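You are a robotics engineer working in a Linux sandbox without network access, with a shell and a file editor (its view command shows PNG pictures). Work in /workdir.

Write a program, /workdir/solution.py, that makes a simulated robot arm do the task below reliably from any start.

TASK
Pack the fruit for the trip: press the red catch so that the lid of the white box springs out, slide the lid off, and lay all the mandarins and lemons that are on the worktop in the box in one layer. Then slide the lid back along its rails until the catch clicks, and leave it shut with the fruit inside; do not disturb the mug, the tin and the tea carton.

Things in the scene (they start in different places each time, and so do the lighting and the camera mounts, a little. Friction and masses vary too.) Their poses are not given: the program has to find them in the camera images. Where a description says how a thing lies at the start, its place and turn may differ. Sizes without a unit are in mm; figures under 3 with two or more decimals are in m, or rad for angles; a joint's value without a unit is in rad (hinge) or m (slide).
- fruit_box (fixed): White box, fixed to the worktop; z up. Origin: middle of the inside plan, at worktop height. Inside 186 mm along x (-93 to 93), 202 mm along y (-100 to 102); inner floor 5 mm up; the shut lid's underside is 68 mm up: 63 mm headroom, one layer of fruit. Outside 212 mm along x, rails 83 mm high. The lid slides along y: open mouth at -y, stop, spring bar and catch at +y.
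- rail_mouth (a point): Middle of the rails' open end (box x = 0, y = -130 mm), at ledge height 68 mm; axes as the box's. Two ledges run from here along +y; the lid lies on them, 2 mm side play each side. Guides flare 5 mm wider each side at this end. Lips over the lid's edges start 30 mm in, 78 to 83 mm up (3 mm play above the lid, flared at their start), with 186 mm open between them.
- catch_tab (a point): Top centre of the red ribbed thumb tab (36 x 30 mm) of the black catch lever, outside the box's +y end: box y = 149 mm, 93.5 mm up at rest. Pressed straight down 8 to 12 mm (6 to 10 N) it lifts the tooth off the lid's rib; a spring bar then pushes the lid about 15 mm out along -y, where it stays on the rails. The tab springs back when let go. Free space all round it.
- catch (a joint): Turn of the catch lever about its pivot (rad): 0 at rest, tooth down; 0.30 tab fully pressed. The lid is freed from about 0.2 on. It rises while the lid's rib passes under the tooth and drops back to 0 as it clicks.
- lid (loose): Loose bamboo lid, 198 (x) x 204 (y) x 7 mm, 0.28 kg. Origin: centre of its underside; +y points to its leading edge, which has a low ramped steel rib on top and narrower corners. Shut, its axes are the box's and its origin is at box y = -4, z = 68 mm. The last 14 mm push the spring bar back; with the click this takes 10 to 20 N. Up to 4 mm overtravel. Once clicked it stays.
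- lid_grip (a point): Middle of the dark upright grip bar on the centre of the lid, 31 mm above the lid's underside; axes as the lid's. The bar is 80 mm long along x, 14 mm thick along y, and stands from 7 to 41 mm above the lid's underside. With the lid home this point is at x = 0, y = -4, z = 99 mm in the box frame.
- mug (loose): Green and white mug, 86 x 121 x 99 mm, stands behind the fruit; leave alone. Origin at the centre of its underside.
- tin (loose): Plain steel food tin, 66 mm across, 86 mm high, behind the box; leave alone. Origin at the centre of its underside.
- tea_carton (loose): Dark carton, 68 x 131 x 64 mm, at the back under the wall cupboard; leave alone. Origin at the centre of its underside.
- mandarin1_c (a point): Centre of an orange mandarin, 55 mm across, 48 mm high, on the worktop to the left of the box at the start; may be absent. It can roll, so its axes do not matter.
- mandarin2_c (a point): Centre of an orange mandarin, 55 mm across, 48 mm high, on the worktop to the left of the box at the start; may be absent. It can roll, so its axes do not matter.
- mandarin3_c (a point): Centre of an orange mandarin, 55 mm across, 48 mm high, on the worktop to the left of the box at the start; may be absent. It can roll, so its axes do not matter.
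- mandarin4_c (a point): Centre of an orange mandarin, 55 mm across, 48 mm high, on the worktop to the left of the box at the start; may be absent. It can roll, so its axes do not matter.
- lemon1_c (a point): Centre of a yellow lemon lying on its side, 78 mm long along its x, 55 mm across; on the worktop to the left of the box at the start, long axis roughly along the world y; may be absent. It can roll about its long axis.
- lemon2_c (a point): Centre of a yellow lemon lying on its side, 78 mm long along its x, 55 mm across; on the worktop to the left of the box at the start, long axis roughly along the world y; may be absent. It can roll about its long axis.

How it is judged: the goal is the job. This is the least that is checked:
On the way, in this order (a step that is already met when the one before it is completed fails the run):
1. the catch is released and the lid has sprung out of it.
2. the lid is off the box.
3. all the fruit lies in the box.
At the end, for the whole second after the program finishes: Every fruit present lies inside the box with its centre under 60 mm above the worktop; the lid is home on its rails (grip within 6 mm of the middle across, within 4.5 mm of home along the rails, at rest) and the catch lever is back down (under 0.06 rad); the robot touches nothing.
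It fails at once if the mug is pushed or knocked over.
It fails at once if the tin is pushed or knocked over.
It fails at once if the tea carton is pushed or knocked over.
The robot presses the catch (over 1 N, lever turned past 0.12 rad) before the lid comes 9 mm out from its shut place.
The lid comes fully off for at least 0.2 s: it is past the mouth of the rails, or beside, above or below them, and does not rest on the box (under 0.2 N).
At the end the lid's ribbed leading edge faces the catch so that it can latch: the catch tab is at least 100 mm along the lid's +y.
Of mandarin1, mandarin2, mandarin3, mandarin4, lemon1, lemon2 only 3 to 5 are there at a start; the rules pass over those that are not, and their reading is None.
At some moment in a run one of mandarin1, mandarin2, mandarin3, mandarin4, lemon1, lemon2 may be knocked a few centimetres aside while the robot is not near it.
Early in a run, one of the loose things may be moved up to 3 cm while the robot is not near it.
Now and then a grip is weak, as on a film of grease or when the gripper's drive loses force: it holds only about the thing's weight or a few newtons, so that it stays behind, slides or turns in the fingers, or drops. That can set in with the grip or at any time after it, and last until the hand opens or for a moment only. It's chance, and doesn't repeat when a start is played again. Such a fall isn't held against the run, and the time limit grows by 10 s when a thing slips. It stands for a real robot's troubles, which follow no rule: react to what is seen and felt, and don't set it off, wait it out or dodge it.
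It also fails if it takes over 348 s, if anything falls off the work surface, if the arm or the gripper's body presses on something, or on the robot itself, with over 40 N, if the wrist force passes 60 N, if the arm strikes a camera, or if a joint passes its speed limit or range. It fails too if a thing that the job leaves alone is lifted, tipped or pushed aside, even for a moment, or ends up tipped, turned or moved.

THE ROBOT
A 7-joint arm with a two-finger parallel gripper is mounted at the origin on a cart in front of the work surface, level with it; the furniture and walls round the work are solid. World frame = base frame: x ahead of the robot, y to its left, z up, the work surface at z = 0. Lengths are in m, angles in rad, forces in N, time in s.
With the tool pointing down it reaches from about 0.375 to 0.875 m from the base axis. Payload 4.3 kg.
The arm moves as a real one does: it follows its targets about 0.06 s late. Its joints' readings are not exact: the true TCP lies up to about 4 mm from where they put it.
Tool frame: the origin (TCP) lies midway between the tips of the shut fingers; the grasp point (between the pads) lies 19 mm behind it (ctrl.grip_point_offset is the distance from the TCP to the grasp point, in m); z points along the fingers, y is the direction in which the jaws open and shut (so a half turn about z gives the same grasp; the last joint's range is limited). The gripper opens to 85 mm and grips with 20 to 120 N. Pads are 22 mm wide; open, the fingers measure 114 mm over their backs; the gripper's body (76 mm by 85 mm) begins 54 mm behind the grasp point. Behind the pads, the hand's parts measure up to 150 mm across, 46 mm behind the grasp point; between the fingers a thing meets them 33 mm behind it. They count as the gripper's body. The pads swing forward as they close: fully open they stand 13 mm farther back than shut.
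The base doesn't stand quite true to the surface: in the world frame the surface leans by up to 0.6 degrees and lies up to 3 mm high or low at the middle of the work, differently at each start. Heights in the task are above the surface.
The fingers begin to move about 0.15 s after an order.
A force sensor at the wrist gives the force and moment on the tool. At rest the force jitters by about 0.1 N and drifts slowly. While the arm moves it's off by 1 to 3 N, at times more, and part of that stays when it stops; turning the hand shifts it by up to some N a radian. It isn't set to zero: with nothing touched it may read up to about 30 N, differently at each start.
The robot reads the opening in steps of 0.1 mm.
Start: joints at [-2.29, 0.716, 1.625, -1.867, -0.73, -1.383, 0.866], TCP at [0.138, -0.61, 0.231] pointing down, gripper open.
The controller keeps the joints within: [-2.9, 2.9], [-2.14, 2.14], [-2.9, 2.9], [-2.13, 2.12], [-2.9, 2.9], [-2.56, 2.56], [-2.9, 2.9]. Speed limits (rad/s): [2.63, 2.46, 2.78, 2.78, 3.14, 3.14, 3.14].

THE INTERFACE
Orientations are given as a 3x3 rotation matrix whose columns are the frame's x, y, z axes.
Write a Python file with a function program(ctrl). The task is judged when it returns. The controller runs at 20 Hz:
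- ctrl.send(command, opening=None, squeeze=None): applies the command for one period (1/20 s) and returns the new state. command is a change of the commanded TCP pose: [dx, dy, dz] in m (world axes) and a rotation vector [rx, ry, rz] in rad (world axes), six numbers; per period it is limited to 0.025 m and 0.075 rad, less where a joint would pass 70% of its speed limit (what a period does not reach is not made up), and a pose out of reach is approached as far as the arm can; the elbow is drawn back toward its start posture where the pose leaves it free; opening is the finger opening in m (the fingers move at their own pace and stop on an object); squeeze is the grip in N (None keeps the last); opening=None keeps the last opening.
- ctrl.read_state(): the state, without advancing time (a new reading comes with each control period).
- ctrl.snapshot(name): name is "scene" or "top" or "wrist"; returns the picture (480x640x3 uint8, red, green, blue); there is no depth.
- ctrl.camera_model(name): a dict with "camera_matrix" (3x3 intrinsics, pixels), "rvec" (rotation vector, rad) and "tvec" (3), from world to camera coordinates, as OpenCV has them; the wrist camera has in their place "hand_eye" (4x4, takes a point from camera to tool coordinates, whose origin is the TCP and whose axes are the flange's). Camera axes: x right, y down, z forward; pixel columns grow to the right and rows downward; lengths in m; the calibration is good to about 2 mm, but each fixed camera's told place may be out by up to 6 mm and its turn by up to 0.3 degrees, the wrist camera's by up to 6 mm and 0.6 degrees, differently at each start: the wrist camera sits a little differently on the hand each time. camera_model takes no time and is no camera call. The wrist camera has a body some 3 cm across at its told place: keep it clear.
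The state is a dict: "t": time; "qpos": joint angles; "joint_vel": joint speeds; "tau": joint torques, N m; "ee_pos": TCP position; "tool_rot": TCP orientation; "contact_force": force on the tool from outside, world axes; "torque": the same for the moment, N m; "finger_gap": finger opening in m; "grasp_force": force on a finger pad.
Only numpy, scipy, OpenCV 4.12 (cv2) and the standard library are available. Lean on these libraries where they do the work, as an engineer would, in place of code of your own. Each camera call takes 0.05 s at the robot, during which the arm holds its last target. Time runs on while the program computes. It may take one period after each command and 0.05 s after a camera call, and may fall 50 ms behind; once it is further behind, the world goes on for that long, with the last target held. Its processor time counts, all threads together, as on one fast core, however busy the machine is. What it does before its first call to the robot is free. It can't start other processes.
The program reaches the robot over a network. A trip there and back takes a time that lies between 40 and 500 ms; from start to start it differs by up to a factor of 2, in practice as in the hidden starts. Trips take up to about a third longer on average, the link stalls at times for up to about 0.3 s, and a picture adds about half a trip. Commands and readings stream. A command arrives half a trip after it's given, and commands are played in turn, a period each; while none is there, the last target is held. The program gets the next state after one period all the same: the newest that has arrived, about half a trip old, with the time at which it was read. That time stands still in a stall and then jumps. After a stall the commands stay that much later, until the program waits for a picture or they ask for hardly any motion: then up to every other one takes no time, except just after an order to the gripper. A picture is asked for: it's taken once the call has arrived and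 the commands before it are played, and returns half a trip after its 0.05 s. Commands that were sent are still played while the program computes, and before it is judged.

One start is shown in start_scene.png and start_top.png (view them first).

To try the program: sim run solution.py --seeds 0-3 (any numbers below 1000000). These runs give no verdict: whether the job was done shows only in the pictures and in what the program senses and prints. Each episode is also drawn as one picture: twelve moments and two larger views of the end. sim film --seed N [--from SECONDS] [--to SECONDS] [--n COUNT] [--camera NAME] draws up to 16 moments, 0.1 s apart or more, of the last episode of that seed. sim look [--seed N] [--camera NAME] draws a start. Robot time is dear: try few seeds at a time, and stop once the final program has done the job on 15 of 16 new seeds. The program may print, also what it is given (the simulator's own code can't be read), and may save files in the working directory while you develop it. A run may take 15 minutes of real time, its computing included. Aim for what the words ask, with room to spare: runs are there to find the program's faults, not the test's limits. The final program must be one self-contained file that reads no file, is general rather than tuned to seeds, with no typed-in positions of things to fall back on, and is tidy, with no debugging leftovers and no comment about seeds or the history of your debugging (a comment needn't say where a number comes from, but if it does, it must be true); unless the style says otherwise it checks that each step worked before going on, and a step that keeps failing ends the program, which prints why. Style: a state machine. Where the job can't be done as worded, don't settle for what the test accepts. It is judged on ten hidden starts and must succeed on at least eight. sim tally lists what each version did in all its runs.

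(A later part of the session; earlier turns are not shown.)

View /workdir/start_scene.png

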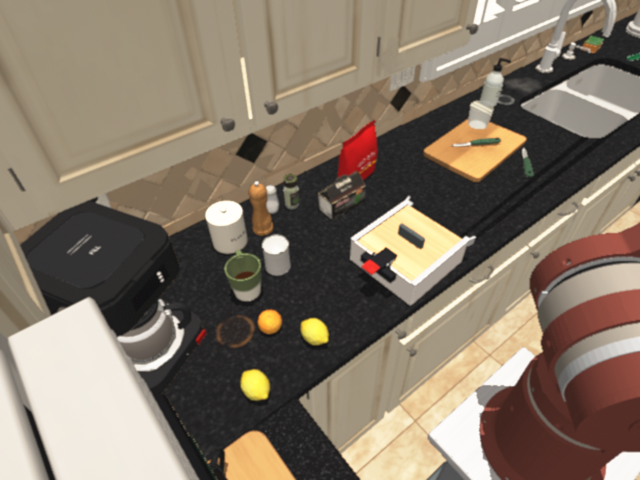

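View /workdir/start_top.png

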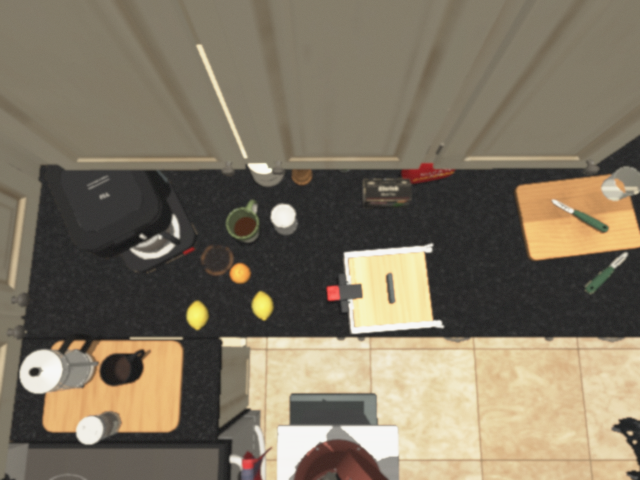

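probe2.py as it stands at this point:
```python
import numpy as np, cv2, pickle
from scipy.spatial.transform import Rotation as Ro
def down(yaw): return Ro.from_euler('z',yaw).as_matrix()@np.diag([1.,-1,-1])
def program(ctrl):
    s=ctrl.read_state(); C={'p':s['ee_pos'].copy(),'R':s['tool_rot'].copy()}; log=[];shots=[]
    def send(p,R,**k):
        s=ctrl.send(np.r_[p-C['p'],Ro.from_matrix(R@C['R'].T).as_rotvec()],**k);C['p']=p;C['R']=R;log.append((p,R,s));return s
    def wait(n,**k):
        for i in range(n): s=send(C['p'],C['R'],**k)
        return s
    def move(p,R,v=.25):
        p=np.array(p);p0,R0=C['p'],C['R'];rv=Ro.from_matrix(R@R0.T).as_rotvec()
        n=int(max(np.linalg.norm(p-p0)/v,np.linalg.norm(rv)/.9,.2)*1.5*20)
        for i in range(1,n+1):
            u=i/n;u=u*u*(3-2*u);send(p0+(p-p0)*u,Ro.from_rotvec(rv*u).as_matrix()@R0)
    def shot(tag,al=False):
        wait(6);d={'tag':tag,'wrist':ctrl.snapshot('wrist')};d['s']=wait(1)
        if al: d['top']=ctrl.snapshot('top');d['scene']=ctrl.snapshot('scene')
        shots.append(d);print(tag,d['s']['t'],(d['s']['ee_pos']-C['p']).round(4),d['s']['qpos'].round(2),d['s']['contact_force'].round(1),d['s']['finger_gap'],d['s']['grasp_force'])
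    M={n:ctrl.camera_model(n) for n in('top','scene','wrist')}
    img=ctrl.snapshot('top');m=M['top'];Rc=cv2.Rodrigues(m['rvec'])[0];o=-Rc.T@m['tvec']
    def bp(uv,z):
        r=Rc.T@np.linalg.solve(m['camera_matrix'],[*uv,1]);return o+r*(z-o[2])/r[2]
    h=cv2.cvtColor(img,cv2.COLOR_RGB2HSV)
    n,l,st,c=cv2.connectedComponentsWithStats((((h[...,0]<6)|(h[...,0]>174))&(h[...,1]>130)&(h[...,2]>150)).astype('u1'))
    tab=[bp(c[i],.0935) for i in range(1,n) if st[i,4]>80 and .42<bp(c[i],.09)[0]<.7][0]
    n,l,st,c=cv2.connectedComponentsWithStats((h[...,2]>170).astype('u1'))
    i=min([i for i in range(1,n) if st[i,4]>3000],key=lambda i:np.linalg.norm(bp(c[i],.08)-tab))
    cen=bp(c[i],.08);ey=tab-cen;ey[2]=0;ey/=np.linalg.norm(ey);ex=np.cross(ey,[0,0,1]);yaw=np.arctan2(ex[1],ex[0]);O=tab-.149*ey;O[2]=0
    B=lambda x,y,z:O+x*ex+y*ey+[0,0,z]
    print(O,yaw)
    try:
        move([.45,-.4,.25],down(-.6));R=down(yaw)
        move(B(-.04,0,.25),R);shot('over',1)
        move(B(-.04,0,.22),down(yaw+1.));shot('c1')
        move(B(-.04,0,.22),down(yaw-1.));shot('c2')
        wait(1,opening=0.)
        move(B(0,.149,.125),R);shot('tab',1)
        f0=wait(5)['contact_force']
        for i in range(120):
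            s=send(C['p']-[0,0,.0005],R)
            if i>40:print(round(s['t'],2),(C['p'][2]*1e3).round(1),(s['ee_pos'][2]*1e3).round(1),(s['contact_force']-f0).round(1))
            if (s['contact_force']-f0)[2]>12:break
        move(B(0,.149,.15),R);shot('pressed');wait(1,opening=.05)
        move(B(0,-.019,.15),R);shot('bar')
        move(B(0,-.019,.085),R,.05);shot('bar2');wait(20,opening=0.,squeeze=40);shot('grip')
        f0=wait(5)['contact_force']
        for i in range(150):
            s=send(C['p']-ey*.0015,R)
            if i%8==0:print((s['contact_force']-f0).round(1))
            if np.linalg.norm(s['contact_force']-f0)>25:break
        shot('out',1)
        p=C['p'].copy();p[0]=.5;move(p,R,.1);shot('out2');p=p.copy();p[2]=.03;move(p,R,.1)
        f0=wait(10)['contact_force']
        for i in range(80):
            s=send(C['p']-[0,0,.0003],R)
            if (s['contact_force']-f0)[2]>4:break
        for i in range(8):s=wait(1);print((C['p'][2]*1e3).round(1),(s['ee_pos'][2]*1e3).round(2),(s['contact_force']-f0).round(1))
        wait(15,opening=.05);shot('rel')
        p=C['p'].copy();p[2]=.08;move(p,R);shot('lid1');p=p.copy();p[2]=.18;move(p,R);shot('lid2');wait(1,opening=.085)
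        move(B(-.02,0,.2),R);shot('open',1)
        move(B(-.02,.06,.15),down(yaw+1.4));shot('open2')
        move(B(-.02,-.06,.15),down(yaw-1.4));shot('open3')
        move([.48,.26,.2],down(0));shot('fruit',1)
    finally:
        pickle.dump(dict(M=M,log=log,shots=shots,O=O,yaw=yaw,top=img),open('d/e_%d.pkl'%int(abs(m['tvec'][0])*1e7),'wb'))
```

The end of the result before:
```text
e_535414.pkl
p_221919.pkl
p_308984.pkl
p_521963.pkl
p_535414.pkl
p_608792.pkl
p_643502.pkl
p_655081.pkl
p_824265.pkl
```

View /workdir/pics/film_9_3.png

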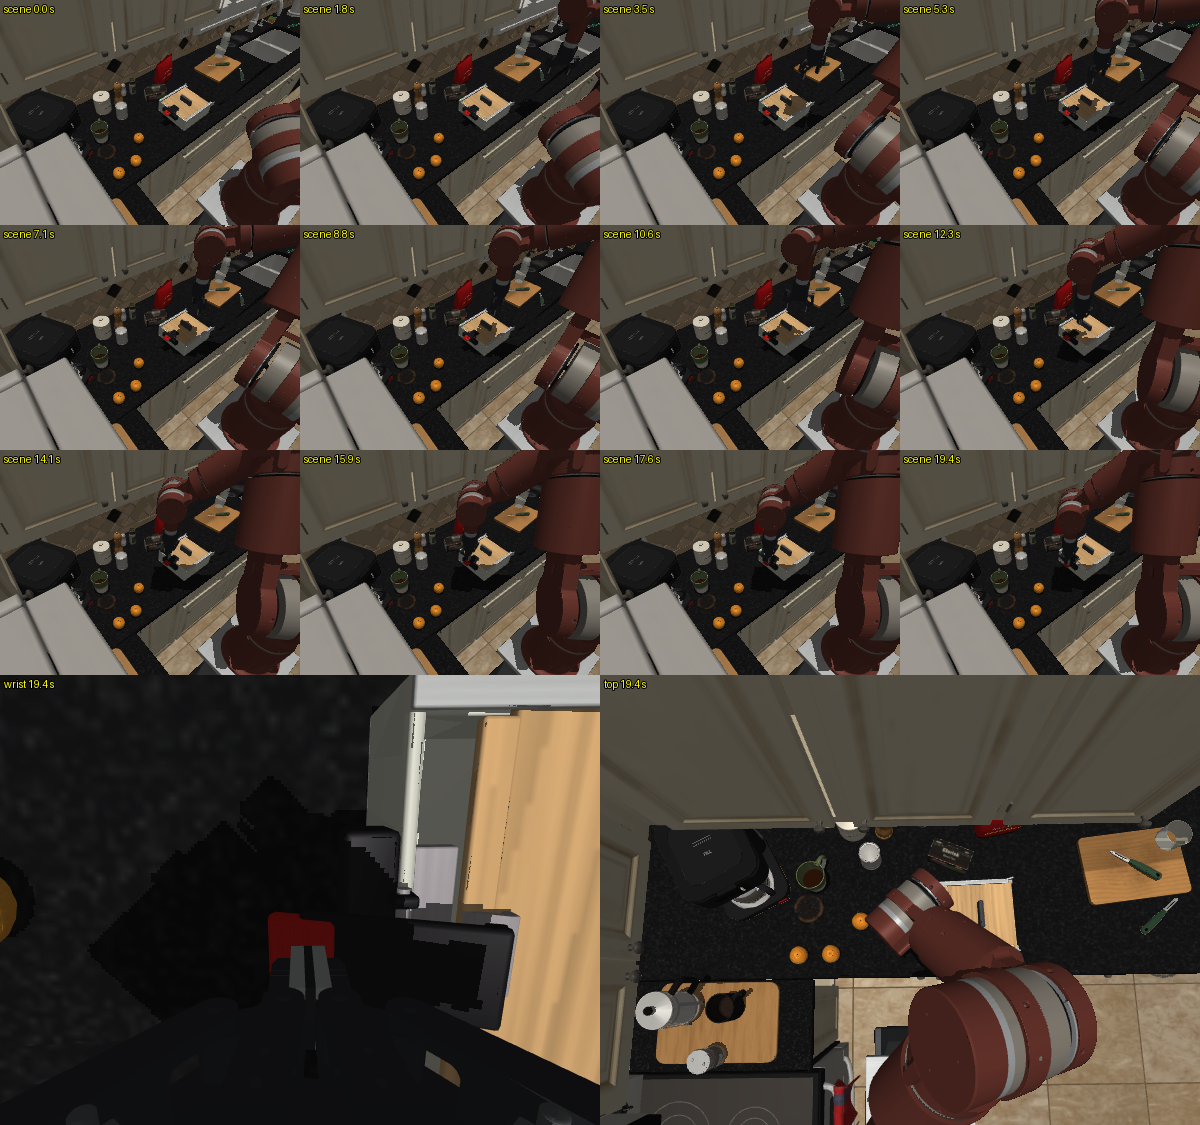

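```bash
cd /workdir; python3 - <<'E'
s=open('probe2.py').read()
a=s.index("        for i in range(120):");b=s.index("        move(B(0,.149,.15),R)")
s=s[:a]+"""        zc=None
        for i in range(120):
            s=send(C['p']-[0,0,.0005],R)
            if zc is None and (s['contact_force']-f0)[2]>2:zc=s['ee_pos'][2]
            if zc is not None and C['p'][2]<zc-.0088:break
        for i in range(14):s=wait(1);print(zc,(C['p'][2]*1e3).round(1),(s['ee_pos'][2]*1e3).round(1),(s['contact_force']-f0).round(1))
"""+s[b:]
s=s.replace("B(0,.149,.125)","B(0,.155,.11)").replace("move(B(0,-.019,.085),R,.05)","move(B(0,-.019,zc-.0935+.081),R,.05)").replace("p[2]=.03;","p[2]=.02;").replace("[0,0,.0003]","[0,0,.00015]").replace("range(80)","range(120)")
open('probe2.py','w').write(s)
E
time sim run probe2.py --seeds 3
cat > kin.py <<'E'
import pickle,numpy as np
from scipy.spatial.transform import Rotation as Ro
from scipy.optimize import least_squares
import itertools
d=pickle.load(open('d/e_535414.pkl','rb'));L=[l[2] for l in d['log']][::8]
Q=np.array([s['qpos'] for s in L]);P=np.array([s['ee_pos'] for s in L]);RR=np.array([s['tool_rot'] for s in L])
best=[]
for sg in itertools.product([1,-1],repeat=7):
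  for ax in 'xy':
    R=Ro.identity(len(Q));Rs=[]
    for j in range(7): R=R*Ro.from_euler(('z',ax)[j%2],sg[j]*Q[:,j:j+1]);Rs.append(R.as_matrix())
    E=np.einsum('nji,njk->nik',Rs[-1],RR);best.append((E.std(0).max(),sg,ax,E.mean(0),Rs))
best.sort(key=lambda b:b[0])
for e,sg,ax,E,Rs in best[:6]:
    A=np.concatenate(Rs,2).reshape(-1,21);x=np.linalg.lstsq(A,P.ravel(),rcond=1e-5)[0]
    print(e,sg,ax,E.round(2).tolist(),np.abs(A@x-P.ravel()).max(),x.reshape(7,3).round(3).tolist())
E
python3 kin.py
```

```text
seed 3: stopped at 27.32 s: the force at the wrist passed 60 N (27.32 s)
  peaks (forces smoothed over 0.04 s; joint_speed as a share of its limit): {'wrist_N': 63.05, 'joint_speed': 0.31}
  printed:
    [ 0.55403725 -0.17142658  0.        ] 0.023816097184844294
    over 4.45 [0.0005 0.0006 0.0008] [-1.49  0.64  1.92 -2.09 -0.62 -1.35  0.63] [ 0.8 -0.1  0.4] 0.085371 0.0
    c1 7.2167 [-0.0001 -0.0011  0.0002] [-1.45  0.63  1.82 -2.12 -0.64 -1.26 -0.38] [ 0.8 -1.5 -0.2] 0.085371 0.0
    c2 11.0833 [-0.0004  0.      0.0001] [-1.19  0.36  1.29 -2.05 -0.4  -1.03  1.27] [2.6 0.2 0. ] 0.085371 0.0
    tab 13.4833 [ 0.      0.0008 -0.0001] [-0.72  0.55  1.06 -2.12 -0.66 -0.84  0.72] [1.4 0.1 0.2] 0.0 0.0
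    0.0892161714564064 80.0 83.9 [-0.4  4.6  3.5]
    0.0892161714564064 80.0 83.2 [-0.6  4.7  4. ]
    0.0892161714564064 80.0 82.7 [-0.8  5.   3.7]
    0.0892161714564064 80.0 82.4 [-0.8  5.1  3.8]
    0.0892161714564064 80.0 81.8 [-0.7  5.3  3.4]
    0.0892161714564064 80.0 81.2 [-0.7  4.9  3.6]
    0.0892161714564064 80.0 80.9 [-0.5  5.   3.8]
    0.0892161714564064 80.0 80.4 [-0.1  4.8  3.7]
    0.0892161714564064 80.0 80.2 [0.5 5.  3.6]
    0.0892161714564064 80.0 80.1 [1.  5.2 3.8]
    0.0892161714564064 80.0 80.1 [0.9 5.1 4. ]
    0.0892161714564064 80.0 80.1 [0.9 5.1 3.6]
    0.0892161714564064 80.0 80.1 [0.9 5.  3.9]
    0.0892161714564064 80.0 80.1 [1.1 5.2 3.9]
    pressed 18.9583 [-0.0013 -0.001  -0.0034] [-0.72  0.48  1.05 -2.07 -0.53 -0.89  0.6 ] [1.4 0.1 0.2] 0.0 0.0
    bar 20.6417 [ 0.0007 -0.0012  0.0002] [-0.98  0.54  1.03 -1.97 -0.56 -0.95  0.3 ] [1.3 0.2 0. ] 0.050050000000000004 0.0
    bar2 23.4 [ 0.     -0.0002  0.0002] [-0.92  0.65  0.93 -2.02 -0.72 -0.84  0.41] [1.8 0.2 0.2] 0.050050000000000004 0.0
    grip 25.0083 [ 0.0001 -0.0002  0.0003] [-0.92  0.65  0.93 -2.02 -0.72 -0.84  0.41] [-1.7 -0.8 23.1] 0.013442 41.29749655723572
    [-0.  -0.1  0. ]
    out 26.2667 [ 0.0005  0.0044 -0.    ] [-0.93  0.66  0.93 -2.01 -0.72 -0.84  0.39] [0.9 0.7 4.5] 0.013299 40.83427906036377
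seed 3 drawn, picture: /workdir/pics/film_10_3.png
1 run
1.2282727620336022e-15 (1, 1, 1, -1, 1, -1, 1) y [[-1.0, -0.0, -0.0], [0.0, -1.0, -0.0], [-0.0, -0.0, 1.0]] 8.881784197001252e-16 [[0.0, 0.055, 0.365], [0.0, 0.055, 0.246], [-0.0, -0.045, 0.246], [-0.0, -0.045, 0.196], [0.0, -0.035, 0.196], [-0.0, -0.035, 0.186], [-0.0, 0.0, 0.186]]
0.004231527801758552 (1, 1, 1, -1, 1, -1, 1) x [[1.0, 0.0, -0.0], [-0.0, 1.0, 0.0], [0.0, -0.0, 1.0]] 0.03222577878257005 [[0.088, 0.863, 0.172], [0.088, -0.857, 0.072], [0.388, -0.099, 0.072], [0.388, -0.08, 0.155], [-0.153, -0.323, 0.155], [-0.153, -0.153, -0.225], [-0.01, -0.001, -0.225]]
0.004231609755046092 (1, -1, 1, 1, 1, 1, 1) x [[1.0, 0.0, -0.0], [-0.0, 1.0, -0.0], [0.0, 0.0, 1.0]] 0.03193665425436365 [[0.086, 0.188, 0.338], [0.086, -0.281, 0.1], [0.322, -0.093, 0.1], [0.322, 0.003, 0.135], [-0.067, -0.614, 0.135], [-0.067, 0.499, 0.284], [-0.023, 0.0, 0.284]]
0.006750099800186117 (1, -1, 1, 1, 1, 1, 1) y [[-1.0, -0.0, 0.0], [0.0, -1.0, 0.0], [0.0, 0.0, 1.0]] 0.0134059337917532 [[0.675, 0.054, 0.146], [-0.576, 0.054, -0.074], [-0.006, -0.111, -0.074], [-0.083, -0.111, 0.095], [0.291, 0.051, 0.095], [-0.652, 0.051, -0.127], [-0.001, -0.013, -0.127]]
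0.2831643361282131 (1, -1, 1, -1, -1, 1, -1) y [[0.62, 0.45, 0.61], [0.35, -0.84, 0.31], [0.67, 0.02, -0.67]] 0.02210770400750861 [[0.726, 0.068, 0.248], [-0.593, 0.068, 0.216], [0.664, -0.099, 0.216], [0.647, -0.099, -0.361], [0.087, 0.062, -0.361], [0.362, 0.062, 0.259], [-0.003, 0.009, 0.259]]
0.28325802449358295 (1, -1, 1, -1, -1, 1, -1) x [[0.84, 0.35, 0.31], [0.45, -0.62, -0.61], [-0.02, 0.67, -0.67]] 0.02858730532543602 [[0.121, -0.666, -0.046], [0.121, 0.721, 0.694], [-0.248, -0.091, 0.694], [-0.248, -1.091, -0.072], [0.405, -0.401, -0.072], [0.405, -0.14, 0.329], [0.006, -0.002, 0.329]]

real	1m34.338s
user	0m0.055s
sys	0m0.027s
```

```bash
cd /workdir; cat > v4.py <<'E'
import pickle,numpy as np,cv2
np.set_printoptions(suppress=True,linewidth=200)
d=pickle.load(open('d/e_535414.pkl','rb'))
L=d['log']
for i in list(range(0,len(L),6)):
    p,R,s=L[i];print(i,round(s['t'],2),(p*1e3).round(1),(s['ee_pos']*1e3).round(1),s['qpos'].round(3),s['contact_force'].round(1),round(s['finger_gap'],4),round(s['grasp_force']))
S={s['tag']:s for s in d['shots']}
cv2.imwrite('a.png',np.vstack([np.hstack([S[t]['wrist'] for t in r]) for r in (('over','c1','c2'),('pressed','bar','grip'))]+[np.hstack([S['over']['top'],S['tab']['top'],S['tab']['scene']])])[...,::-1])
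E
python3 v4.py
```

View /workdir/a.png

```text
0 0.23 [ 137.9 -609.2  230.9] [ 137.4 -609.5  230.9] [-2.29   0.716  1.624 -1.867 -0.73  -1.383  0.866] [ 3.  -0.1  0.4] 0.0854 0
6 0.51 [ 157.8 -595.8  232.1] [ 137.6 -609.5  231. ] [-2.29   0.716  1.625 -1.867 -0.73  -1.383  0.866] [ 2.4 -0.5  0.5] 0.0854 0
12 0.82 [ 200.6 -567.1  234.8] [ 167.7 -589.1  233.2] [-2.265  0.7    1.658 -1.904 -0.714 -1.373  0.864] [ 3.1  1.  -1.1] 0.0854 0
18 1.12 [ 257.5 -529.   238.2] [ 216.6 -556.6  236.4] [-2.211  0.681  1.703 -1.947 -0.693 -1.361  0.86 ] [ 2.7 -0.1 -1. ] 0.0854 0
24 1.42 [ 319.7 -487.4  242. ] [ 274.7 -517.6  239.7] [-2.127  0.67   1.744 -1.977 -0.677 -1.358  0.852] [ 3.1 -0.1  0.3] 0.0854 0
30 1.72 [ 378.1 -448.2  245.6] [ 339.2 -475.3  243.6] [-2.011  0.669  1.768 -1.984 -0.672 -1.36   0.839] [ 3.7 -0.1  1.6] 0.0854 0
36 2.02 [ 423.9 -417.5  248.4] [ 393.  -432.5  245.6] [-1.887  0.677  1.771 -1.972 -0.674 -1.381  0.818] [1.8 1.5 0.8] 0.0854 0
42 2.32 [ 448.2 -401.2  249.9] [ 435.9 -404.4  249.4] [-1.786  0.693  1.762 -1.941 -0.688 -1.402  0.795] [ 3.   0.3 -0.3] 0.0854 0
48 2.62 [ 453.5 -387.4  250. ] [ 451.3 -398.7  250.3] [-1.744  0.702  1.747 -1.918 -0.698 -1.415  0.781] [2.4 0.7 0.1] 0.0854 0
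54 2.92 [ 468.7 -333.6  250. ] [ 454.4 -382.6  250.1] [-1.737  0.693  1.765 -1.941 -0.689 -1.407  0.765] [ 1.3 -0.3 -0.8] 0.0854 0
60 3.21 [ 488.8 -262.   250. ] [ 473.2 -317.   250.8] [-1.689  0.668  1.837 -2.013 -0.657 -1.383  0.73 ] [ 1.3 -0.8  0.3] 0.0854 0
66 3.51 [ 506.5 -199.3  250. ] [ 493.8 -244.2  250.4] [-1.606  0.656  1.897 -2.064 -0.632 -1.366  0.688] [1.  0.8 1. ] 0.0854 0
72 3.83 [ 514.  -172.4  250. ] [ 510.7 -184.5  250.4] [-1.515  0.65   1.924 -2.085 -0.621 -1.36   0.648] [ 2.   0.7 -0.1] 0.0854 0
78 4.1 [ 514.  -172.4  250. ] [ 514.9 -170.6  250.6] [-1.49   0.648  1.925 -2.087 -0.618 -1.357  0.636] [0.9 0.  0.4] 0.0854 0
84 5.2 [ 514.  -172.4  248.1] [ 514.2 -172.3  250.3] [-1.493  0.644  1.921 -2.087 -0.616 -1.353  0.631] [ 0.9  0.2 -0.3] 0.0854 0
90 5.5 [ 514.  -172.4  242.2] [ 513.4 -173.6  246.8] [-1.493  0.659  1.923 -2.092 -0.626 -1.357  0.54 ] [ 1.  -0.3 -0.3] 0.0854 0
96 5.79 [ 514.  -172.4  234.3] [ 512.8 -174.8  240. ] [-1.491  0.704  1.942 -2.104 -0.657 -1.382  0.356] [ 1.  -0.3 -0.2] 0.0854 0
102 6.09 [ 514.  -172.4  226.6] [ 512.9 -174.   231.7] [-1.483  0.742  1.951 -2.117 -0.685 -1.397  0.113] [ 0.6 -0.8  0.1] 0.0854 0
108 6.4 [ 514.  -172.4  221.2] [ 514.  -174.6  224. ] [-1.474  0.699  1.894 -2.124 -0.673 -1.334 -0.174] [ 1.  -0.2 -0.7] 0.0854 0
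114 6.69 [ 514.  -172.4  220. ] [ 513.1 -176.8  221.4] [-1.46   0.632  1.826 -2.124 -0.645 -1.271 -0.357] [ 0.4 -0.6  0. ] 0.0854 0
120 7.29 [ 514.  -172.4  220. ] [ 514.  -173.4  220.2] [-1.453  0.63   1.82  -2.124 -0.642 -1.265 -0.378] [ 0.5 -1.6 -0.1] 0.0854 0
126 7.58 [ 514.  -172.4  220. ] [ 514.4 -172.4  220.4] [-1.453  0.63   1.821 -2.125 -0.641 -1.264 -0.376] [ 0.7 -1.6 -0.1] 0.0854 0
132 7.88 [ 514.  -172.4  220. ] [ 514.1 -171.3  219.9] [-1.449  0.615  1.806 -2.125 -0.63  -1.248 -0.309] [ 0.7 -1.4  0.5] 0.0854 0
138 8.19 [ 514.  -172.4  220. ] [ 512.1 -171.8  219. ] [-1.44   0.58   1.77  -2.124 -0.609 -1.218 -0.182] [ 0.5 -1.5 -0.1] 0.0854 0
144 8.49 [ 514.  -172.4  220. ] [ 509.5 -171.8  217.4] [-1.424  0.539  1.72  -2.124 -0.58  -1.181 -0.012] [ 0.8 -0.9 -0.2] 0.0854 0
150 8.79 [ 514.  -172.4  220. ] [ 509.6 -171.9  217.6] [-1.398  0.493  1.655 -2.115 -0.545 -1.142  0.187] [ 0.8 -0.2  0.2] 0.0854 0
156 9.09 [ 514.  -172.4  220. ] [ 509.4 -171.9  217.6] [-1.363  0.45   1.579 -2.105 -0.509 -1.106  0.404] [1.6 0.1 0. ] 0.0854 0
162 9.38 [ 514.  -172.4  220. ] [ 509.3 -171.8  217.6] [-1.323  0.417  1.503 -2.093 -0.477 -1.078  0.619] [ 1.   0.1 -0.1] 0.0854 0
168 9.69 [ 514.  -172.4  220. ] [ 509.2 -171.7  217.6] [-1.279  0.391  1.428 -2.081 -0.449 -1.056  0.837] [ 1.7 -0.3  0.7] 0.0854 0
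174 9.99 [ 514.  -172.4  220. ] [ 509.2 -171.6  217.6] [-1.24   0.374  1.365 -2.07  -0.428 -1.042  1.024] [ 2.2  0.2 -0.8] 0.0854 0
180 10.28 [ 514.  -172.4  220. ] [ 509.2 -171.5  217.5] [-1.212  0.364  1.321 -2.062 -0.415 -1.034  1.163] [ 2.8 -0.2  0.1] 0.0854 0
186 10.57 [ 514.  -172.4  220. ] [ 510.5 -171.7  218.3] [-1.194  0.359  1.293 -2.054 -0.406 -1.029  1.253] [ 2.2  0.4 -0.3] 0.0854 0
192 11.08 [ 514.  -172.4  220. ] [ 513.7 -172.4  220.1] [-1.19   0.358  1.287 -2.047 -0.405 -1.028  1.272] [2.6 0.2 0. ] 0.0854 0
198 11.45 [ 516.3 -162.7  213.2] [ 514.4 -172.4  220.5] [-1.19   0.358  1.287 -2.046 -0.405 -1.028  1.272] [ 2.   0.2 -0.4] 0.0839 0
204 11.75 [ 523.5 -132.   191.5] [ 520.5 -157.   210.4] [-1.162  0.377  1.296 -2.066 -0.436 -1.008  1.225] [ 3.1 -0.1 -0.4] 0.0413 0
210 12.05 [533.  -90.9 162.5] [ 527.8 -115.7  183.1] [-1.074  0.426  1.288 -2.108 -0.499 -0.967  1.115] [ 2.2 -0.2 -0.2] 0.0 0
216 12.35 [542.4 -50.7 134.2] [536.6 -74.5 153.1] [-0.91   0.466  1.17  -2.12  -0.551 -0.906  0.942] [1.8 0.4 0. ] 0.0 0
222 12.66 [548.9 -22.8 114.5] [545.4 -34.4 125.8] [-0.774  0.516  1.088 -2.122 -0.611 -0.861  0.795] [1.1 0.2 0.6] 0.0 0
228 12.94 [550.3 -16.5 110. ] [549.7 -16.3 111.7] [-0.723  0.548  1.064 -2.122 -0.651 -0.846  0.728] [ 2.1  0.5 -0. ] 0.0 0
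234 14.04 [550.3 -16.5 110. ] [550.5 -16.4 110.4] [-0.718  0.55   1.059 -2.122 -0.658 -0.844  0.719] [1.2 0.1 0.1] 0.0 0
240 14.32 [550.3 -16.5 109. ] [550.5 -16.7 110.4] [-0.718  0.55   1.059 -2.122 -0.658 -0.844  0.72 ] [1.2 0.1 0.1] 0.0 0
246 14.62 [550.3 -16.5 106. ] [550.1 -19.6 109.4] [-0.718  0.55   1.052 -2.122 -0.658 -0.841  0.72 ] [ 1.1 -0.2 -0.2] 0.0 0
252 14.93 [550.3 -16.5 103. ] [550.4 -17.2 106.2] [-0.706  0.555  1.039 -2.122 -0.662 -0.833  0.72 ] [ 0.9 -0.1  0.2] 0.0 0
258 15.25 [550.3 -16.5 100. ] [550.  -16.7 103.4] [-0.699  0.559  1.031 -2.122 -0.666 -0.828  0.72 ] [1.3 0.  0.3] 0.0 0
264 15.53 [550.3 -16.5  97. ] [550.6 -16.8 101.7] [-0.693  0.561  1.022 -2.122 -0.669 -0.823  0.721] [ 1.5  0.  -0. ] 0.0 0
270 15.85 [550.3 -16.5  94. ] [550.5 -16.5  98.1] [-0.684  0.566  1.009 -2.122 -0.674 -0.815  0.722] [ 1.4 -0.   0.1] 0.0 0
276 16.15 [550.3 -16.5  91. ] [550.5 -16.7  95.2] [-0.676  0.57   0.997 -2.122 -0.678 -0.808  0.723] [ 1.1 -0.   0.1] 0.0 0
282 16.43 [550.3 -16.5  88. ] [550.5 -16.6  92.3] [-0.669  0.574  0.986 -2.122 -0.682 -0.802  0.725] [0.9 0.1 0.4] 0.0 0
288 16.75 [550.3 -16.5  85. ] [550.6 -16.6  89.2] [-0.661  0.579  0.974 -2.122 -0.687 -0.795  0.726] [0.4 0.9 3.1] -0.0 2
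294 17.02 [550.3 -16.5  82. ] [550.7 -16.3  86.5] [-0.654  0.583  0.964 -2.122 -0.691 -0.788  0.727] [-0.2  4.1  3.9] -0.0 2
300 17.35 [550.3 -16.5  80. ] [550.7 -16.5  83.2] [-0.646  0.587  0.952 -2.122 -0.697 -0.781  0.729] [0.7 4.9 4. ] -0.0 2
306 17.63 [550.3 -16.5  80. ] [550.7 -16.5  80.4] [-0.64   0.592  0.943 -2.122 -0.701 -0.775  0.731] [1.2 5.1 3.7] -0.0 2
312 17.93 [550.3 -16.5  80. ] [550.6 -16.5  80.1] [-0.639  0.592  0.942 -2.122 -0.702 -0.775  0.731] [2.4 5.4 3.9] -0.0 2
318 18.25 [550.5 -21.5 139.1] [549.3 -16.4  82.8] [-0.643  0.586  0.947 -2.122 -0.691 -0.78   0.715] [5.7 1.5 1.1] -0.0 2
324 18.54 [550.5 -22.5 150. ] [550.8 -20.2 150.1] [-0.721  0.467  1.05  -2.078 -0.532 -0.887  0.606] [2.1 1.  2.5] 0.0 0
330 19.11 [550.6 -27.2 150. ] [549.  -23.6 146.6] [-0.725  0.477  1.045 -2.073 -0.529 -0.893  0.6  ] [1.3 0.1 0.2] 0.0 0
336 19.42 [551.9 -81.6 150. ] [547.8 -36.7 146.8] [-0.747  0.477  1.045 -2.072 -0.529 -0.895  0.562] [0.8 0.3 0.1] 0.0233 0
342 19.72 [ 553.6 -154.1  150. ] [ 549.9 -107.6  150.2] [-0.862  0.488  1.036 -2.041 -0.534 -0.914  0.44 ] [1.2 0.2 0.2] 0.0501 0
348 20.02 [ 554.5 -190.4  150. ] [ 551.4 -173.2  149.3] [-0.958  0.523  1.027 -1.989 -0.553 -0.944  0.33 ] [ 0.7 -0.1  0. ] 0.0501 0
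354 20.32 [ 554.5 -190.4  150. ] [ 554.2 -192.1  149.8] [-0.982  0.536  1.025 -1.968 -0.562 -0.955  0.303] [ 0.8  0.3 -0. ] 0.0501 0
360 20.88 [ 554.5 -190.4  147.3] [ 555.4 -191.2  150.7] [-0.982  0.535  1.029 -1.968 -0.564 -0.956  0.304] [1.4 0.3 0.1] 0.0501 0
366 21.17 [ 554.5 -190.4  138.1] [ 553.9 -191.4  148.7] [-0.981  0.537  1.029 -1.974 -0.574 -0.955  0.312] [ 1.3 -0.2  0.5] 0.0501 0
372 21.49 [ 554.5 -190.4  124.7] [ 554.3 -190.5  134.7] [-0.971  0.559  1.013 -1.984 -0.596 -0.931  0.327] [1.6 0.7 0.4] 0.0501 0
378 21.78 [ 554.5 -190.4  109.5] [ 554.6 -190.4  121.1] [-0.959  0.581  0.996 -1.994 -0.625 -0.907  0.346] [1.5 0.4 0.2] 0.0501 0
384 22.08 [ 554.5 -190.4   95. ] [ 554.5 -190.6  105.6] [-0.945  0.605  0.975 -2.004 -0.656 -0.882  0.367] [ 1.5  0.2 -0.3] 0.0501 0
390 22.39 [ 554.5 -190.4   83.4] [ 554.5 -190.6   91.3] [-0.932  0.629  0.955 -2.012 -0.687 -0.859  0.387] [ 0.9  0.5 -0.1] 0.0501 0
396 22.69 [ 554.5 -190.4   77.2] [ 554.5 -190.6   81.1] [-0.923  0.646  0.94  -2.017 -0.709 -0.843  0.401] [1.3 0.  0.8] 0.0501 0
402 22.97 [ 554.5 -190.4   76.7] [ 554.5 -190.6   77. ] [-0.919  0.652  0.934 -2.019 -0.717 -0.837  0.406] [1.8 0.1 0.3] 0.0501 0
408 23.56 [ 554.5 -190.4   76.7] [ 554.5 -190.6   77. ] [-0.919  0.652  0.934 -2.019 -0.717 -0.837  0.406] [1.7 0.3 0.4] 0.0501 0
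414 23.85 [ 554.5 -190.4   76.7] [ 554.5 -190.6   77. ] [-0.919  0.652  0.934 -2.019 -0.717 -0.837  0.406] [1.7 0.1 0.2] 0.0267 0
420 24.14 [ 554.5 -190.4   76.7] [ 554.6 -190.6   77. ] [-0.919  0.652  0.934 -2.019 -0.718 -0.837  0.406] [-1.5 -0.8 22.9] 0.0134 41
426 24.45 [ 554.5 -190.4   76.7] [ 554.5 -190.6   77. ] [-0.919  0.652  0.934 -2.019 -0.717 -0.837  0.406] [-1.6 -0.9 22.9] 0.0134 41
432 25.01 [ 554.5 -190.4   76.7] [ 554.6 -190.6   77. ] [-0.919  0.652  0.934 -2.019 -0.717 -0.837  0.406] [-1.7 -0.8 23.1] 0.0134 41
438 25.32 [ 554.5 -191.9   76.7] [ 554.5 -190.6   77. ] [-0.919  0.652  0.934 -2.019 -0.717 -0.837  0.406] [-1.6 -0.7 23. ] 0.0134 41
444 25.61 [ 554.7 -200.9   76.7] [ 554.5 -191.    77. ] [-0.92   0.652  0.934 -2.019 -0.717 -0.837  0.401] [ 3.6  8.6 28.2] 0.0134 42
450 25.88 [ 554.8 -202.4   76.7] [ 555.3 -197.1   76.9] [-0.93   0.656  0.934 -2.013 -0.717 -0.837  0.387] [-1.3 12.9 46.5] 0.0134 44
456 26.98 [ 546.2 -202.4   76.7] [ 554.4 -202.6   76.8] [-0.937  0.659  0.934 -2.007 -0.718 -0.845  0.384] [ 1.6  0.1 -2.4] 0.0133 40
```

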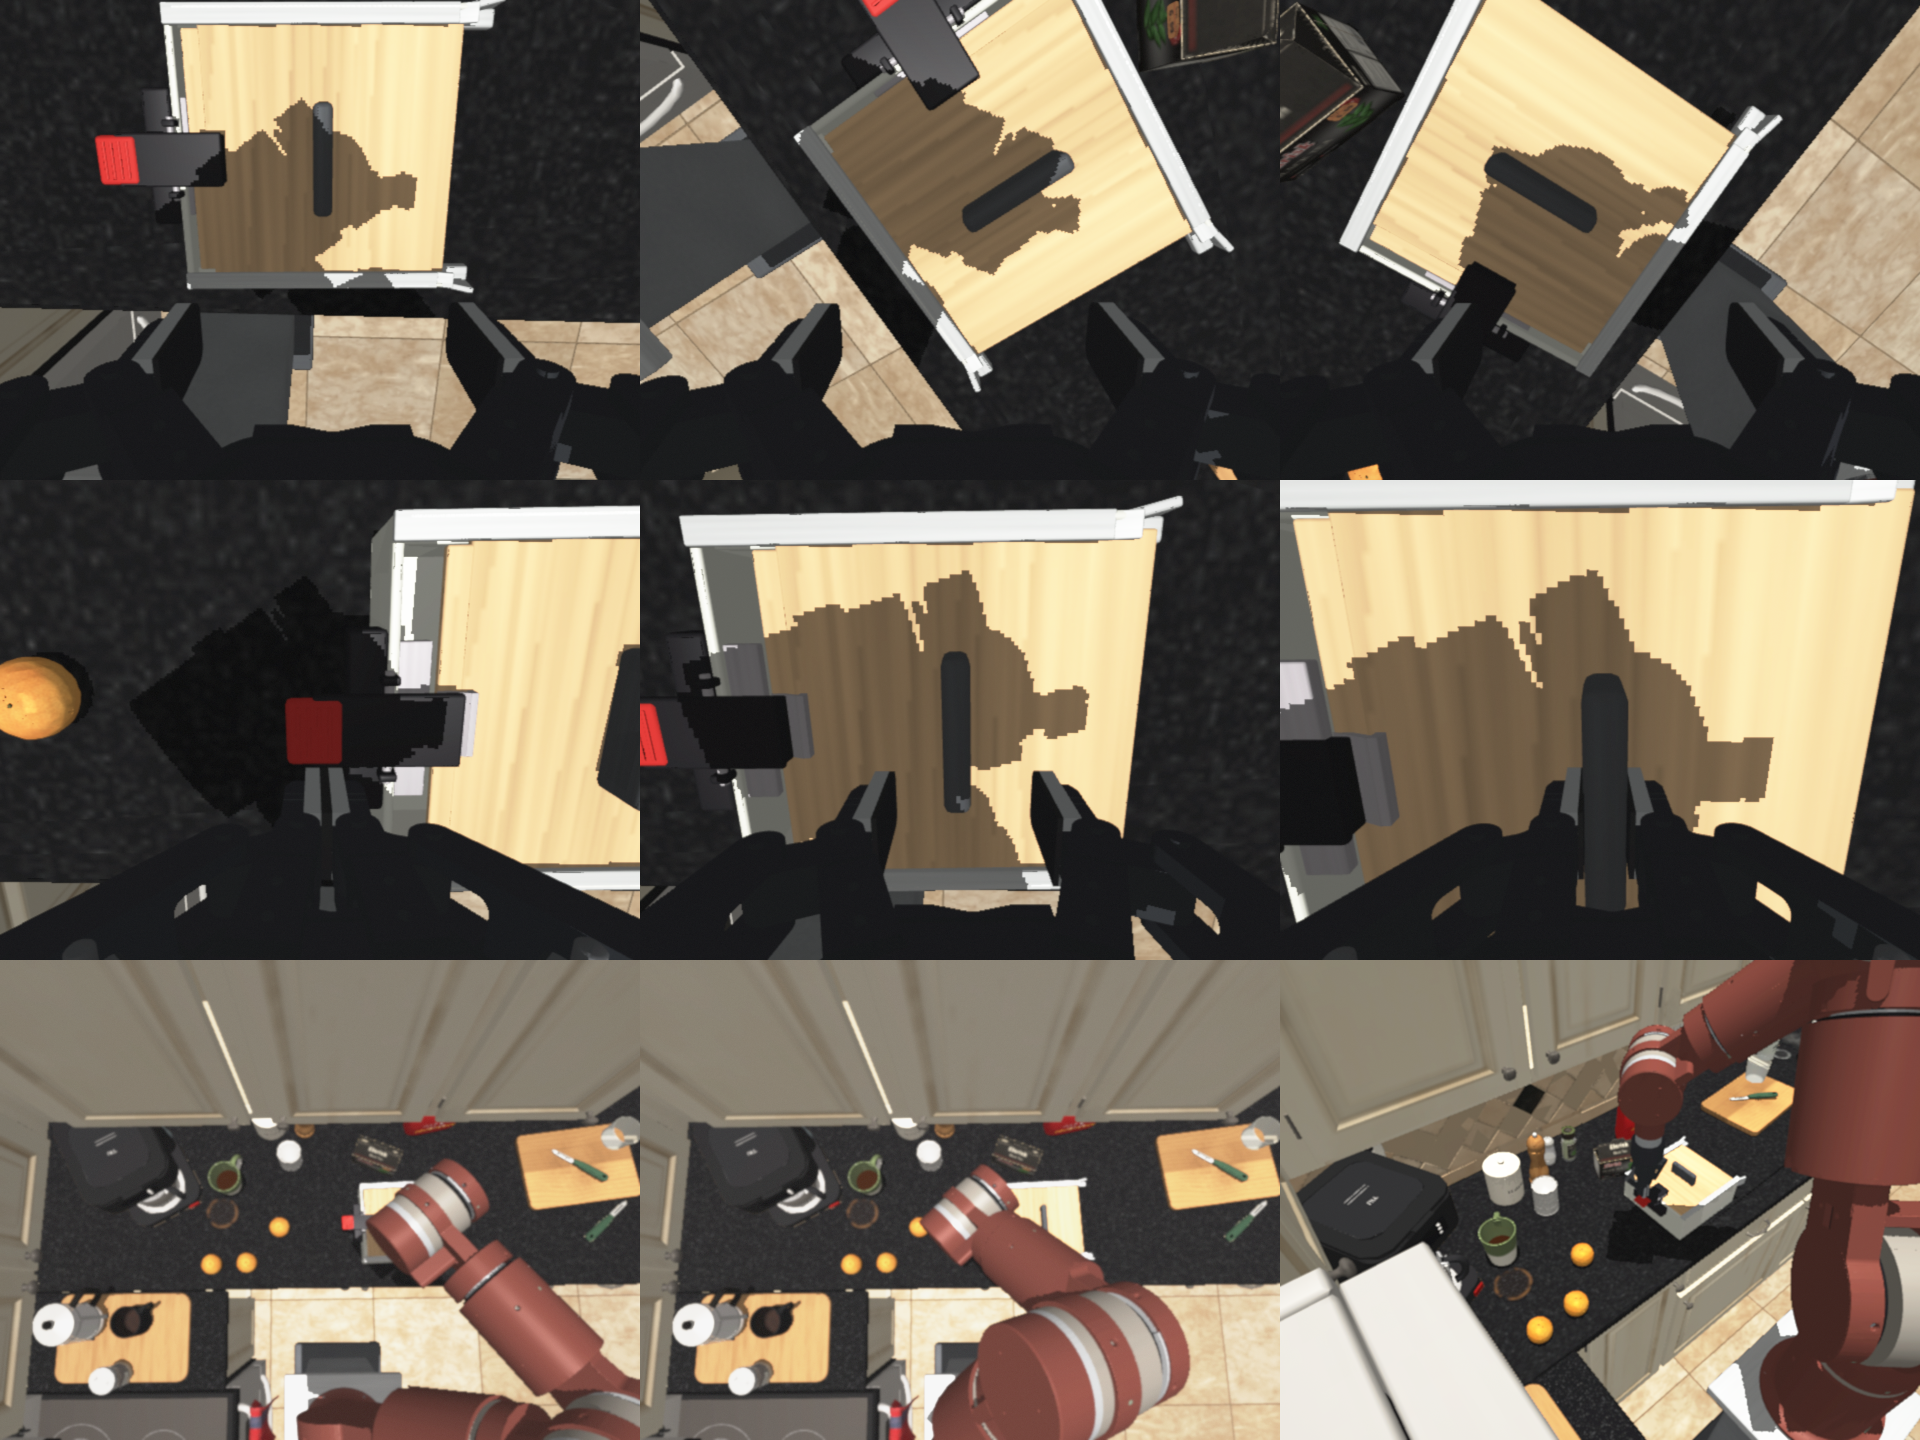

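```bash
cd /workdir; cat >> kin.py <<'E'
e,sg,ax,E,Rs=best[0]
A=np.concatenate(Rs,2).reshape(-1,21);x=np.linalg.lstsq(A,P.ravel(),rcond=1e-5)[0].reshape(7,3)
np.set_printoptions(suppress=True,linewidth=200)
print(x.round(5));np.save('d/kin.npy',x)
for i in (0,10,29):
    print(Q[i].round(2),P[i]);print(np.cumsum([Rs[j][i]@x[j] for j in range(7)],0).round(3),Rs[5][i][:,1])
L=d['log']
for i in list(range(236,256))+list(range(312,332))+list(range(436,len(L))):
    p,R,s=L[i];print(i,round(s['t'],2),(p*1e3).round(1),(s['ee_pos']*1e3).round(1),(Ro.from_matrix(s['tool_rot']@R.T).as_rotvec()*1e3).round(1),s['contact_force'].round(1),s['torque'].round(2))
E
python3 kin.py | tail -n +7
```

```text
[[ 0.       0.05525  0.36465]
 [ 0.       0.05525  0.24606]
 [-0.      -0.045    0.24605]
 [-0.      -0.045    0.19563]
 [ 0.      -0.0346   0.19563]
 [-0.      -0.0346   0.18643]
 [-0.       0.       0.18643]]
[-2.29  0.72  1.62 -1.87 -0.73 -1.38  0.87] [ 0.13743384 -0.60949007  0.23091189]
[[ 0.042 -0.036  0.365]
 [-0.023 -0.194  0.55 ]
 [-0.15  -0.343  0.706]
 [-0.001 -0.459  0.64 ]
 [ 0.153 -0.579  0.604]
 [ 0.137 -0.61   0.417]
 [ 0.137 -0.609  0.231]] [0.4645471  0.88554811 0.00073189]
[-1.49  0.64  1.92 -2.09 -0.62 -1.35  0.63] [ 0.51429772 -0.17250534  0.2503807 ]
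[[ 0.055  0.004  0.365]
 [ 0.122 -0.139  0.561]
 [ 0.151 -0.318  0.733]
 [ 0.32  -0.234  0.665]
 [ 0.493 -0.145  0.623]
 [ 0.514 -0.172  0.437]
 [ 0.514 -0.173  0.25 ]] [-0.61080354  0.79178169 -0.00088766]
[-0.72  0.55  1.06 -2.12 -0.66 -0.84  0.72] [ 0.55038013 -0.0156381   0.10989648]
[[ 0.036  0.042  0.365]
 [ 0.17  -0.002  0.574]
 [ 0.278 -0.125  0.763]
 [ 0.396 -0.064  0.613]
 [ 0.527  0.01   0.483]
 [ 0.55  -0.016  0.296]
 [ 0.55  -0.016  0.11 ]] [-0.67836138  0.73472838  0.00021342]
236 14.14 [550.3 -16.5 110. ] [550.5 -16.4 110.4] [-0.7 -1.   1.4] [1.2 0.2 0.1] [ 0.01 -0.02 -0.  ]
237 14.18 [550.3 -16.5 110. ] [550.5 -16.4 110.4] [-0.7 -1.   1.4] [1.2 0.2 0.2] [-0.   -0.02  0.01]
238 14.23 [550.3 -16.5 110. ] [550.5 -16.5 110.4] [-0.7 -1.   1.2] [1.3 0.2 0. ] [ 0.01 -0.02 -0.  ]
239 14.28 [550.3 -16.5 109.5] [550.5 -16.6 110.4] [-0.7 -1.   1. ] [ 1.1  0.3 -0. ] [ 0.01 -0.02  0.01]
240 14.32 [550.3 -16.5 109. ] [550.5 -16.7 110.4] [-0.7 -1.   0.8] [1.2 0.1 0.1] [ 0.01 -0.01  0.  ]
241 14.38 [550.3 -16.5 108.5] [550.5 -16.9 110.4] [-0.7 -1.   0.5] [1.3 0.1 0.1] [-0.   -0.01  0.01]
242 14.43 [550.3 -16.5 108. ] [550.5 -16.9 110.4] [-0.8 -1.   0.4] [1.5 0.4 0.1] [ 0.01 -0.02  0.01]
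243 14.48 [550.3 -16.5 107.5] [550.3 -17.3 110.3] [-1.  -0.7 -0.3] [ 1.3  0.6 -0.2] [ 0.02 -0.02  0.  ]
244 14.53 [550.3 -16.5 107. ] [550.1 -18.  110.1] [-1.4 -0.4 -1.6] [ 1.1  0.6 -0.1] [ 0.01 -0.02  0.01]
245 14.58 [550.3 -16.5 106.5] [550.1 -19.  109.7] [-1.5 -0.6 -3.9] [ 1.  -0.1  0.3] [-0.   -0.02  0.01]
246 14.62 [550.3 -16.5 106. ] [550.1 -19.6 109.4] [-1.4 -0.9 -5.5] [ 1.1 -0.2 -0.2] [-0.01 -0.01  0.01]
247 14.69 [550.3 -16.5 105.5] [550.1 -20.  109. ] [-1.5 -1.1 -6.7] [ 0.9  0.2 -0.2] [-0.01 -0.02  0.01]
248 14.74 [550.3 -16.5 105. ] [550.  -19.7 108.6] [-1.4 -1.1 -6.6] [0.7 0.5 0.2] [ 0.   -0.01  0.  ]
249 14.8 [550.3 -16.5 104.5] [550.  -18.9 108. ] [-1.2 -1.  -5.4] [ 1.1 -0.3  0. ] [ 0.   -0.02 -0.  ]
250 14.84 [550.3 -16.5 104. ] [550.1 -18.3 107.5] [-1.1 -1.2 -3.9] [ 0.9 -0.4  0.1] [-0.   -0.03  0.  ]
251 14.9 [550.3 -16.5 103.5] [550.4 -17.6 106.7] [-1.  -1.3 -1.7] [ 0.8 -0.1 -0. ] [ 0.   -0.02  0.  ]
252 14.93 [550.3 -16.5 103. ] [550.4 -17.2 106.2] [-0.8 -1.3 -0.8] [ 0.9 -0.1  0.2] [ 0.02 -0.02  0.  ]
253 14.93 [550.3 -16.5 102.5] [550.4 -17.2 106.2] [-0.8 -1.3 -0.8] [ 0.9 -0.1  0.2] [ 0.02 -0.02  0.  ]
254 14.93 [550.3 -16.5 102. ] [550.4 -17.2 106.2] [-0.8 -1.3 -0.8] [ 0.9 -0.1  0.2] [ 0.02 -0.02  0.  ]
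255 14.93 [550.3 -16.5 101.5] [550.4 -17.2 106.2] [-0.8 -1.3 -0.8] [ 0.9 -0.1  0.2] [ 0.02 -0.02  0.  ]
312 17.93 [550.3 -16.5  80. ] [550.6 -16.5  80.1] [ 0.  -1.   0.1] [2.4 5.4 3.9] [ 0.98 -0.2   0.01]
313 17.99 [550.4 -16.7  83. ] [550.6 -16.5  80.1] [ 0.  -0.9  0.1] [2.2 5.4 3.8] [ 0.99 -0.2   0.02]
314 18.05 [550.4 -17.4  90.9] [550.6 -16.5  80.1] [ 0.  -0.9  0.1] [2.2 5.3 3.8] [ 0.99 -0.19  0.02]
315 18.1 [550.4 -18.4 102.1] [550.7 -16.5  80.1] [ 0.  -1.   0.1] [2.2 5.3 3.8] [ 1.   -0.2   0.02]
316 18.13 [550.4 -19.5 115. ] [550.6 -16.5  80.1] [ 0.1 -0.9  0.1] [2.3 5.2 3.8] [ 0.99 -0.21  0.02]
317 18.2 [550.4 -20.6 127.9] [550.7 -16.4  80.4] [ 0.2 -1.2  1.2] [2.3 3.9 2.8] [ 0.78 -0.11  0.  ]
318 18.25 [550.5 -21.5 139.1] [549.3 -16.4  82.8] [1.1 1.3 8.8] [5.7 1.5 1.1] [ 0.16 -0.67  0.02]
319 18.3 [550.5 -22.2 147. ] [545.5 -16.9  89.2] [ 1.5  9.3 11.1] [ 2.8  1.5 -0.8] [ 0.   -0.14  0.01]
320 18.35 [550.5 -22.5 150. ] [542.2 -17.5  99.9] [ 2.  16.7 10.4] [ 0.6  0.9 -1.1] [-0.    0.02  0.01]
321 18.39 [550.5 -22.5 150. ] [541.6 -17.8 111.5] [ 2.6 17.9  8.9] [-0.6 -0.3 -0.3] [-0.01  0.04  0.01]
322 18.44 [550.5 -22.5 150. ] [543.6 -18.2 126.4] [ 2.7 13.1  7.5] [0.5 1.6 1. ] [0.01 0.01 0.  ]
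323 18.5 [550.5 -22.5 150. ] [547.8 -19.2 142.1] [0.7 2.7 5.5] [2.8 0.2 2.5] [-0.   -0.03  0.  ]
324 18.54 [550.5 -22.5 150. ] [550.8 -20.2 150.1] [-1.6 -5.   3.4] [2.1 1.  2.5] [ 0.01 -0.04  0.01]
325 18.57 [550.5 -22.5 150. ] [552.8 -21.3 153.8] [ -3.6 -10.    2. ] [2.  0.6 1.9] [ 0.02 -0.04 -0.  ]
326 18.64 [550.5 -22.5 150. ] [553.5 -22.6 154.6] [ -4.6 -11.5   0.6] [1.4 0.4 0.5] [ 0.01 -0.02  0.01]
327 18.96 [550.5 -22.5 150. ] [549.2 -23.5 146.6] [ 3.5  5.  -2.9] [1.4 0.1 0.2] [ 0.   -0.03  0.  ]
328 19.01 [550.5 -22.5 150. ] [549.1 -23.5 146.6] [ 3.5  5.2 -2.9] [ 1.3 -0.   0.1] [-0.01 -0.03  0.  ]
329 19.06 [550.5 -23.7 150. ] [549.1 -23.6 146.6] [ 3.4  5.3 -2.8] [ 1.4 -0.1  0.3] [-0.01 -0.03  0.01]
330 19.11 [550.6 -27.2 150. ] [549.  -23.6 146.6] [ 3.3  5.4 -2.7] [1.3 0.1 0.2] [-0.   -0.03  0.01]
331 19.16 [550.7 -32.7 150. ] [549.  -23.7 146.6] [ 3.1  5.5 -2.7] [ 1.3  0.  -0. ] [ 0.   -0.03  0.01]
436 25.21 [ 554.5 -190.4   76.7] [ 554.6 -190.6   77. ] [-0.3 -0.6  0.3] [-1.7 -0.9 23.1] [-0.27  0.56  0.4 ]
437 25.23 [ 554.5 -190.4   76.7] [ 554.6 -190.6   77. ] [-0.3 -0.6  0.2] [-1.6 -0.6 23. ] [-0.27  0.57  0.39]
438 25.32 [ 554.5 -191.9   76.7] [ 554.5 -190.6   77. ] [-0.3 -0.6  0.3] [-1.6 -0.7 23. ] [-0.26  0.57  0.39]
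439 25.37 [ 554.6 -193.4   76.7] [ 554.6 -190.6   77. ] [-0.3 -0.6  0.2] [-1.5 -0.7 23.2] [-0.27  0.57  0.39]
440 25.4 [ 554.6 -194.9   76.7] [ 554.6 -190.6   77. ] [-0.3 -0.6  0.2] [-1.7 -0.7 23. ] [-0.27  0.56  0.4 ]
441 25.47 [ 554.6 -196.4   76.7] [ 554.6 -190.6   77. ] [-0.3 -0.6  0.2] [-1.5 -0.6 23. ] [-0.27  0.57  0.39]
442 25.51 [ 554.7 -197.9   76.7] [ 554.6 -190.6   77. ] [-0.3 -0.6  0.3] [-1.7 -0.8 23.2] [-0.26  0.59  0.37]
443 25.57 [ 554.7 -199.4   76.7] [ 554.6 -190.7   77. ] [-0.2 -0.7  3.4] [-0.8  8.3 23.6] [1.26 0.41 0.22]
444 25.61 [ 554.7 -200.9   76.7] [ 554.5 -191.    77. ] [-0.1 -0.8  4.5] [ 3.6  8.6 28.2] [ 1.4  -0.37  0.11]
445 25.67 [ 554.8 -202.4   76.7] [ 554.3 -191.8   76.9] [ 0.1 -0.9  6. ] [ 2.2 15.  50.6] [ 2.57 -0.11  0.01]
446 25.71 [ 554.8 -202.4   76.7] [ 554.4 -192.7   76.9] [ 0.3 -1.2  6.5] [-0.8 13.2 45.5] [2.25 0.41 0.01]
447 25.77 [ 554.8 -202.4   76.7] [ 554.6 -194.1   77. ] [ 0.7 -2.1  6.6] [-1.4 11.7 39.1] [1.81 0.6  0.03]
448 25.81 [ 554.8 -202.4   76.7] [ 554.9 -195.3   77. ] [ 1.1 -2.8  6.4] [-1.9 13.2 44.7] [2.01 0.81 0.04]
449 25.83 [ 554.8 -202.4   76.7] [ 555.1 -196.    76.9] [ 1.3 -3.2  6.3] [-1.1 13.2 46.6] [2.1  0.7  0.06]
450 25.88 [ 554.8 -202.4   76.7] [ 555.3 -197.1   76.9] [ 1.6 -3.5  5.4] [-1.3 12.9 46.5] [2.03 0.62 0.12]
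451 25.94 [ 554.8 -202.4   76.7] [ 555.4 -197.8   76.9] [ 1.7 -3.6  4.2] [-1.9 13.1 47.1] [2.06 0.78 0.17]
452 26.27 [ 554.8 -202.4   76.7] [ 555.3 -198.    76.7] [ 1.6 -3.3  4.5] [0.9 0.7 4.5] [-0.1   0.02  0.01]
453 26.82 [ 554.2 -202.4   76.7] [ 554.4 -202.5   76.7] [ 0.3 -0.3 -0.6] [ 1.4 -0.1 -2.3] [-0.   -0.02 -0.  ]
454 26.88 [ 552.4 -202.4   76.7] [ 554.4 -202.6   76.8] [ 0.2 -0.2 -0.7] [ 1.5  0.  -2.2] [ 0.   -0.02  0.01]
455 26.93 [ 549.7 -202.4   76.7] [ 554.4 -202.6   76.8] [ 0.1 -0.1 -0.6] [ 1.5 -0.1 -2.3] [-0.01 -0.01  0.01]
456 26.98 [ 546.2 -202.4   76.7] [ 554.4 -202.6   76.8] [ 0.1 -0.1 -0.5] [ 1.6  0.1 -2.4] [ 0.02 -0.01  0.  ]
457 27.03 [ 542.1 -202.4   76.7] [ 554.3 -202.9   76.8] [ 0.1 -0.2 -0.9] [ 1.6  0.3 -2.4] [ 0.02 -0.03  0.01]
458 27.07 [ 537.4 -202.4   76.7] [ 553.9 -203.4   76.9] [-0.2 -0.  -1.4] [ 1.5 -0.3 -2.2] [-0.01 -0.04  0.01]
459 27.13 [ 532.5 -202.4   76.7] [ 552.5 -203.6   77. ] [-0.1 -1.9 -0.3] [ 5.3  0.5 -1.1] [ 0.03 -0.69  0.17]
460 27.18 [ 527.4 -202.4   76.7] [ 550.7 -203.3   77. ] [ 0.3 -4.6  1.6] [ 5.5 -0.5 -1.5] [-0.15 -0.67  0.25]
461 27.22 [ 522.3 -202.4   76.7] [ 547.6 -203.    77. ] [-0.  -5.9  3.4] [ 5.7 -0.9  0.3] [-0.32 -0.75  0.3 ]
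```

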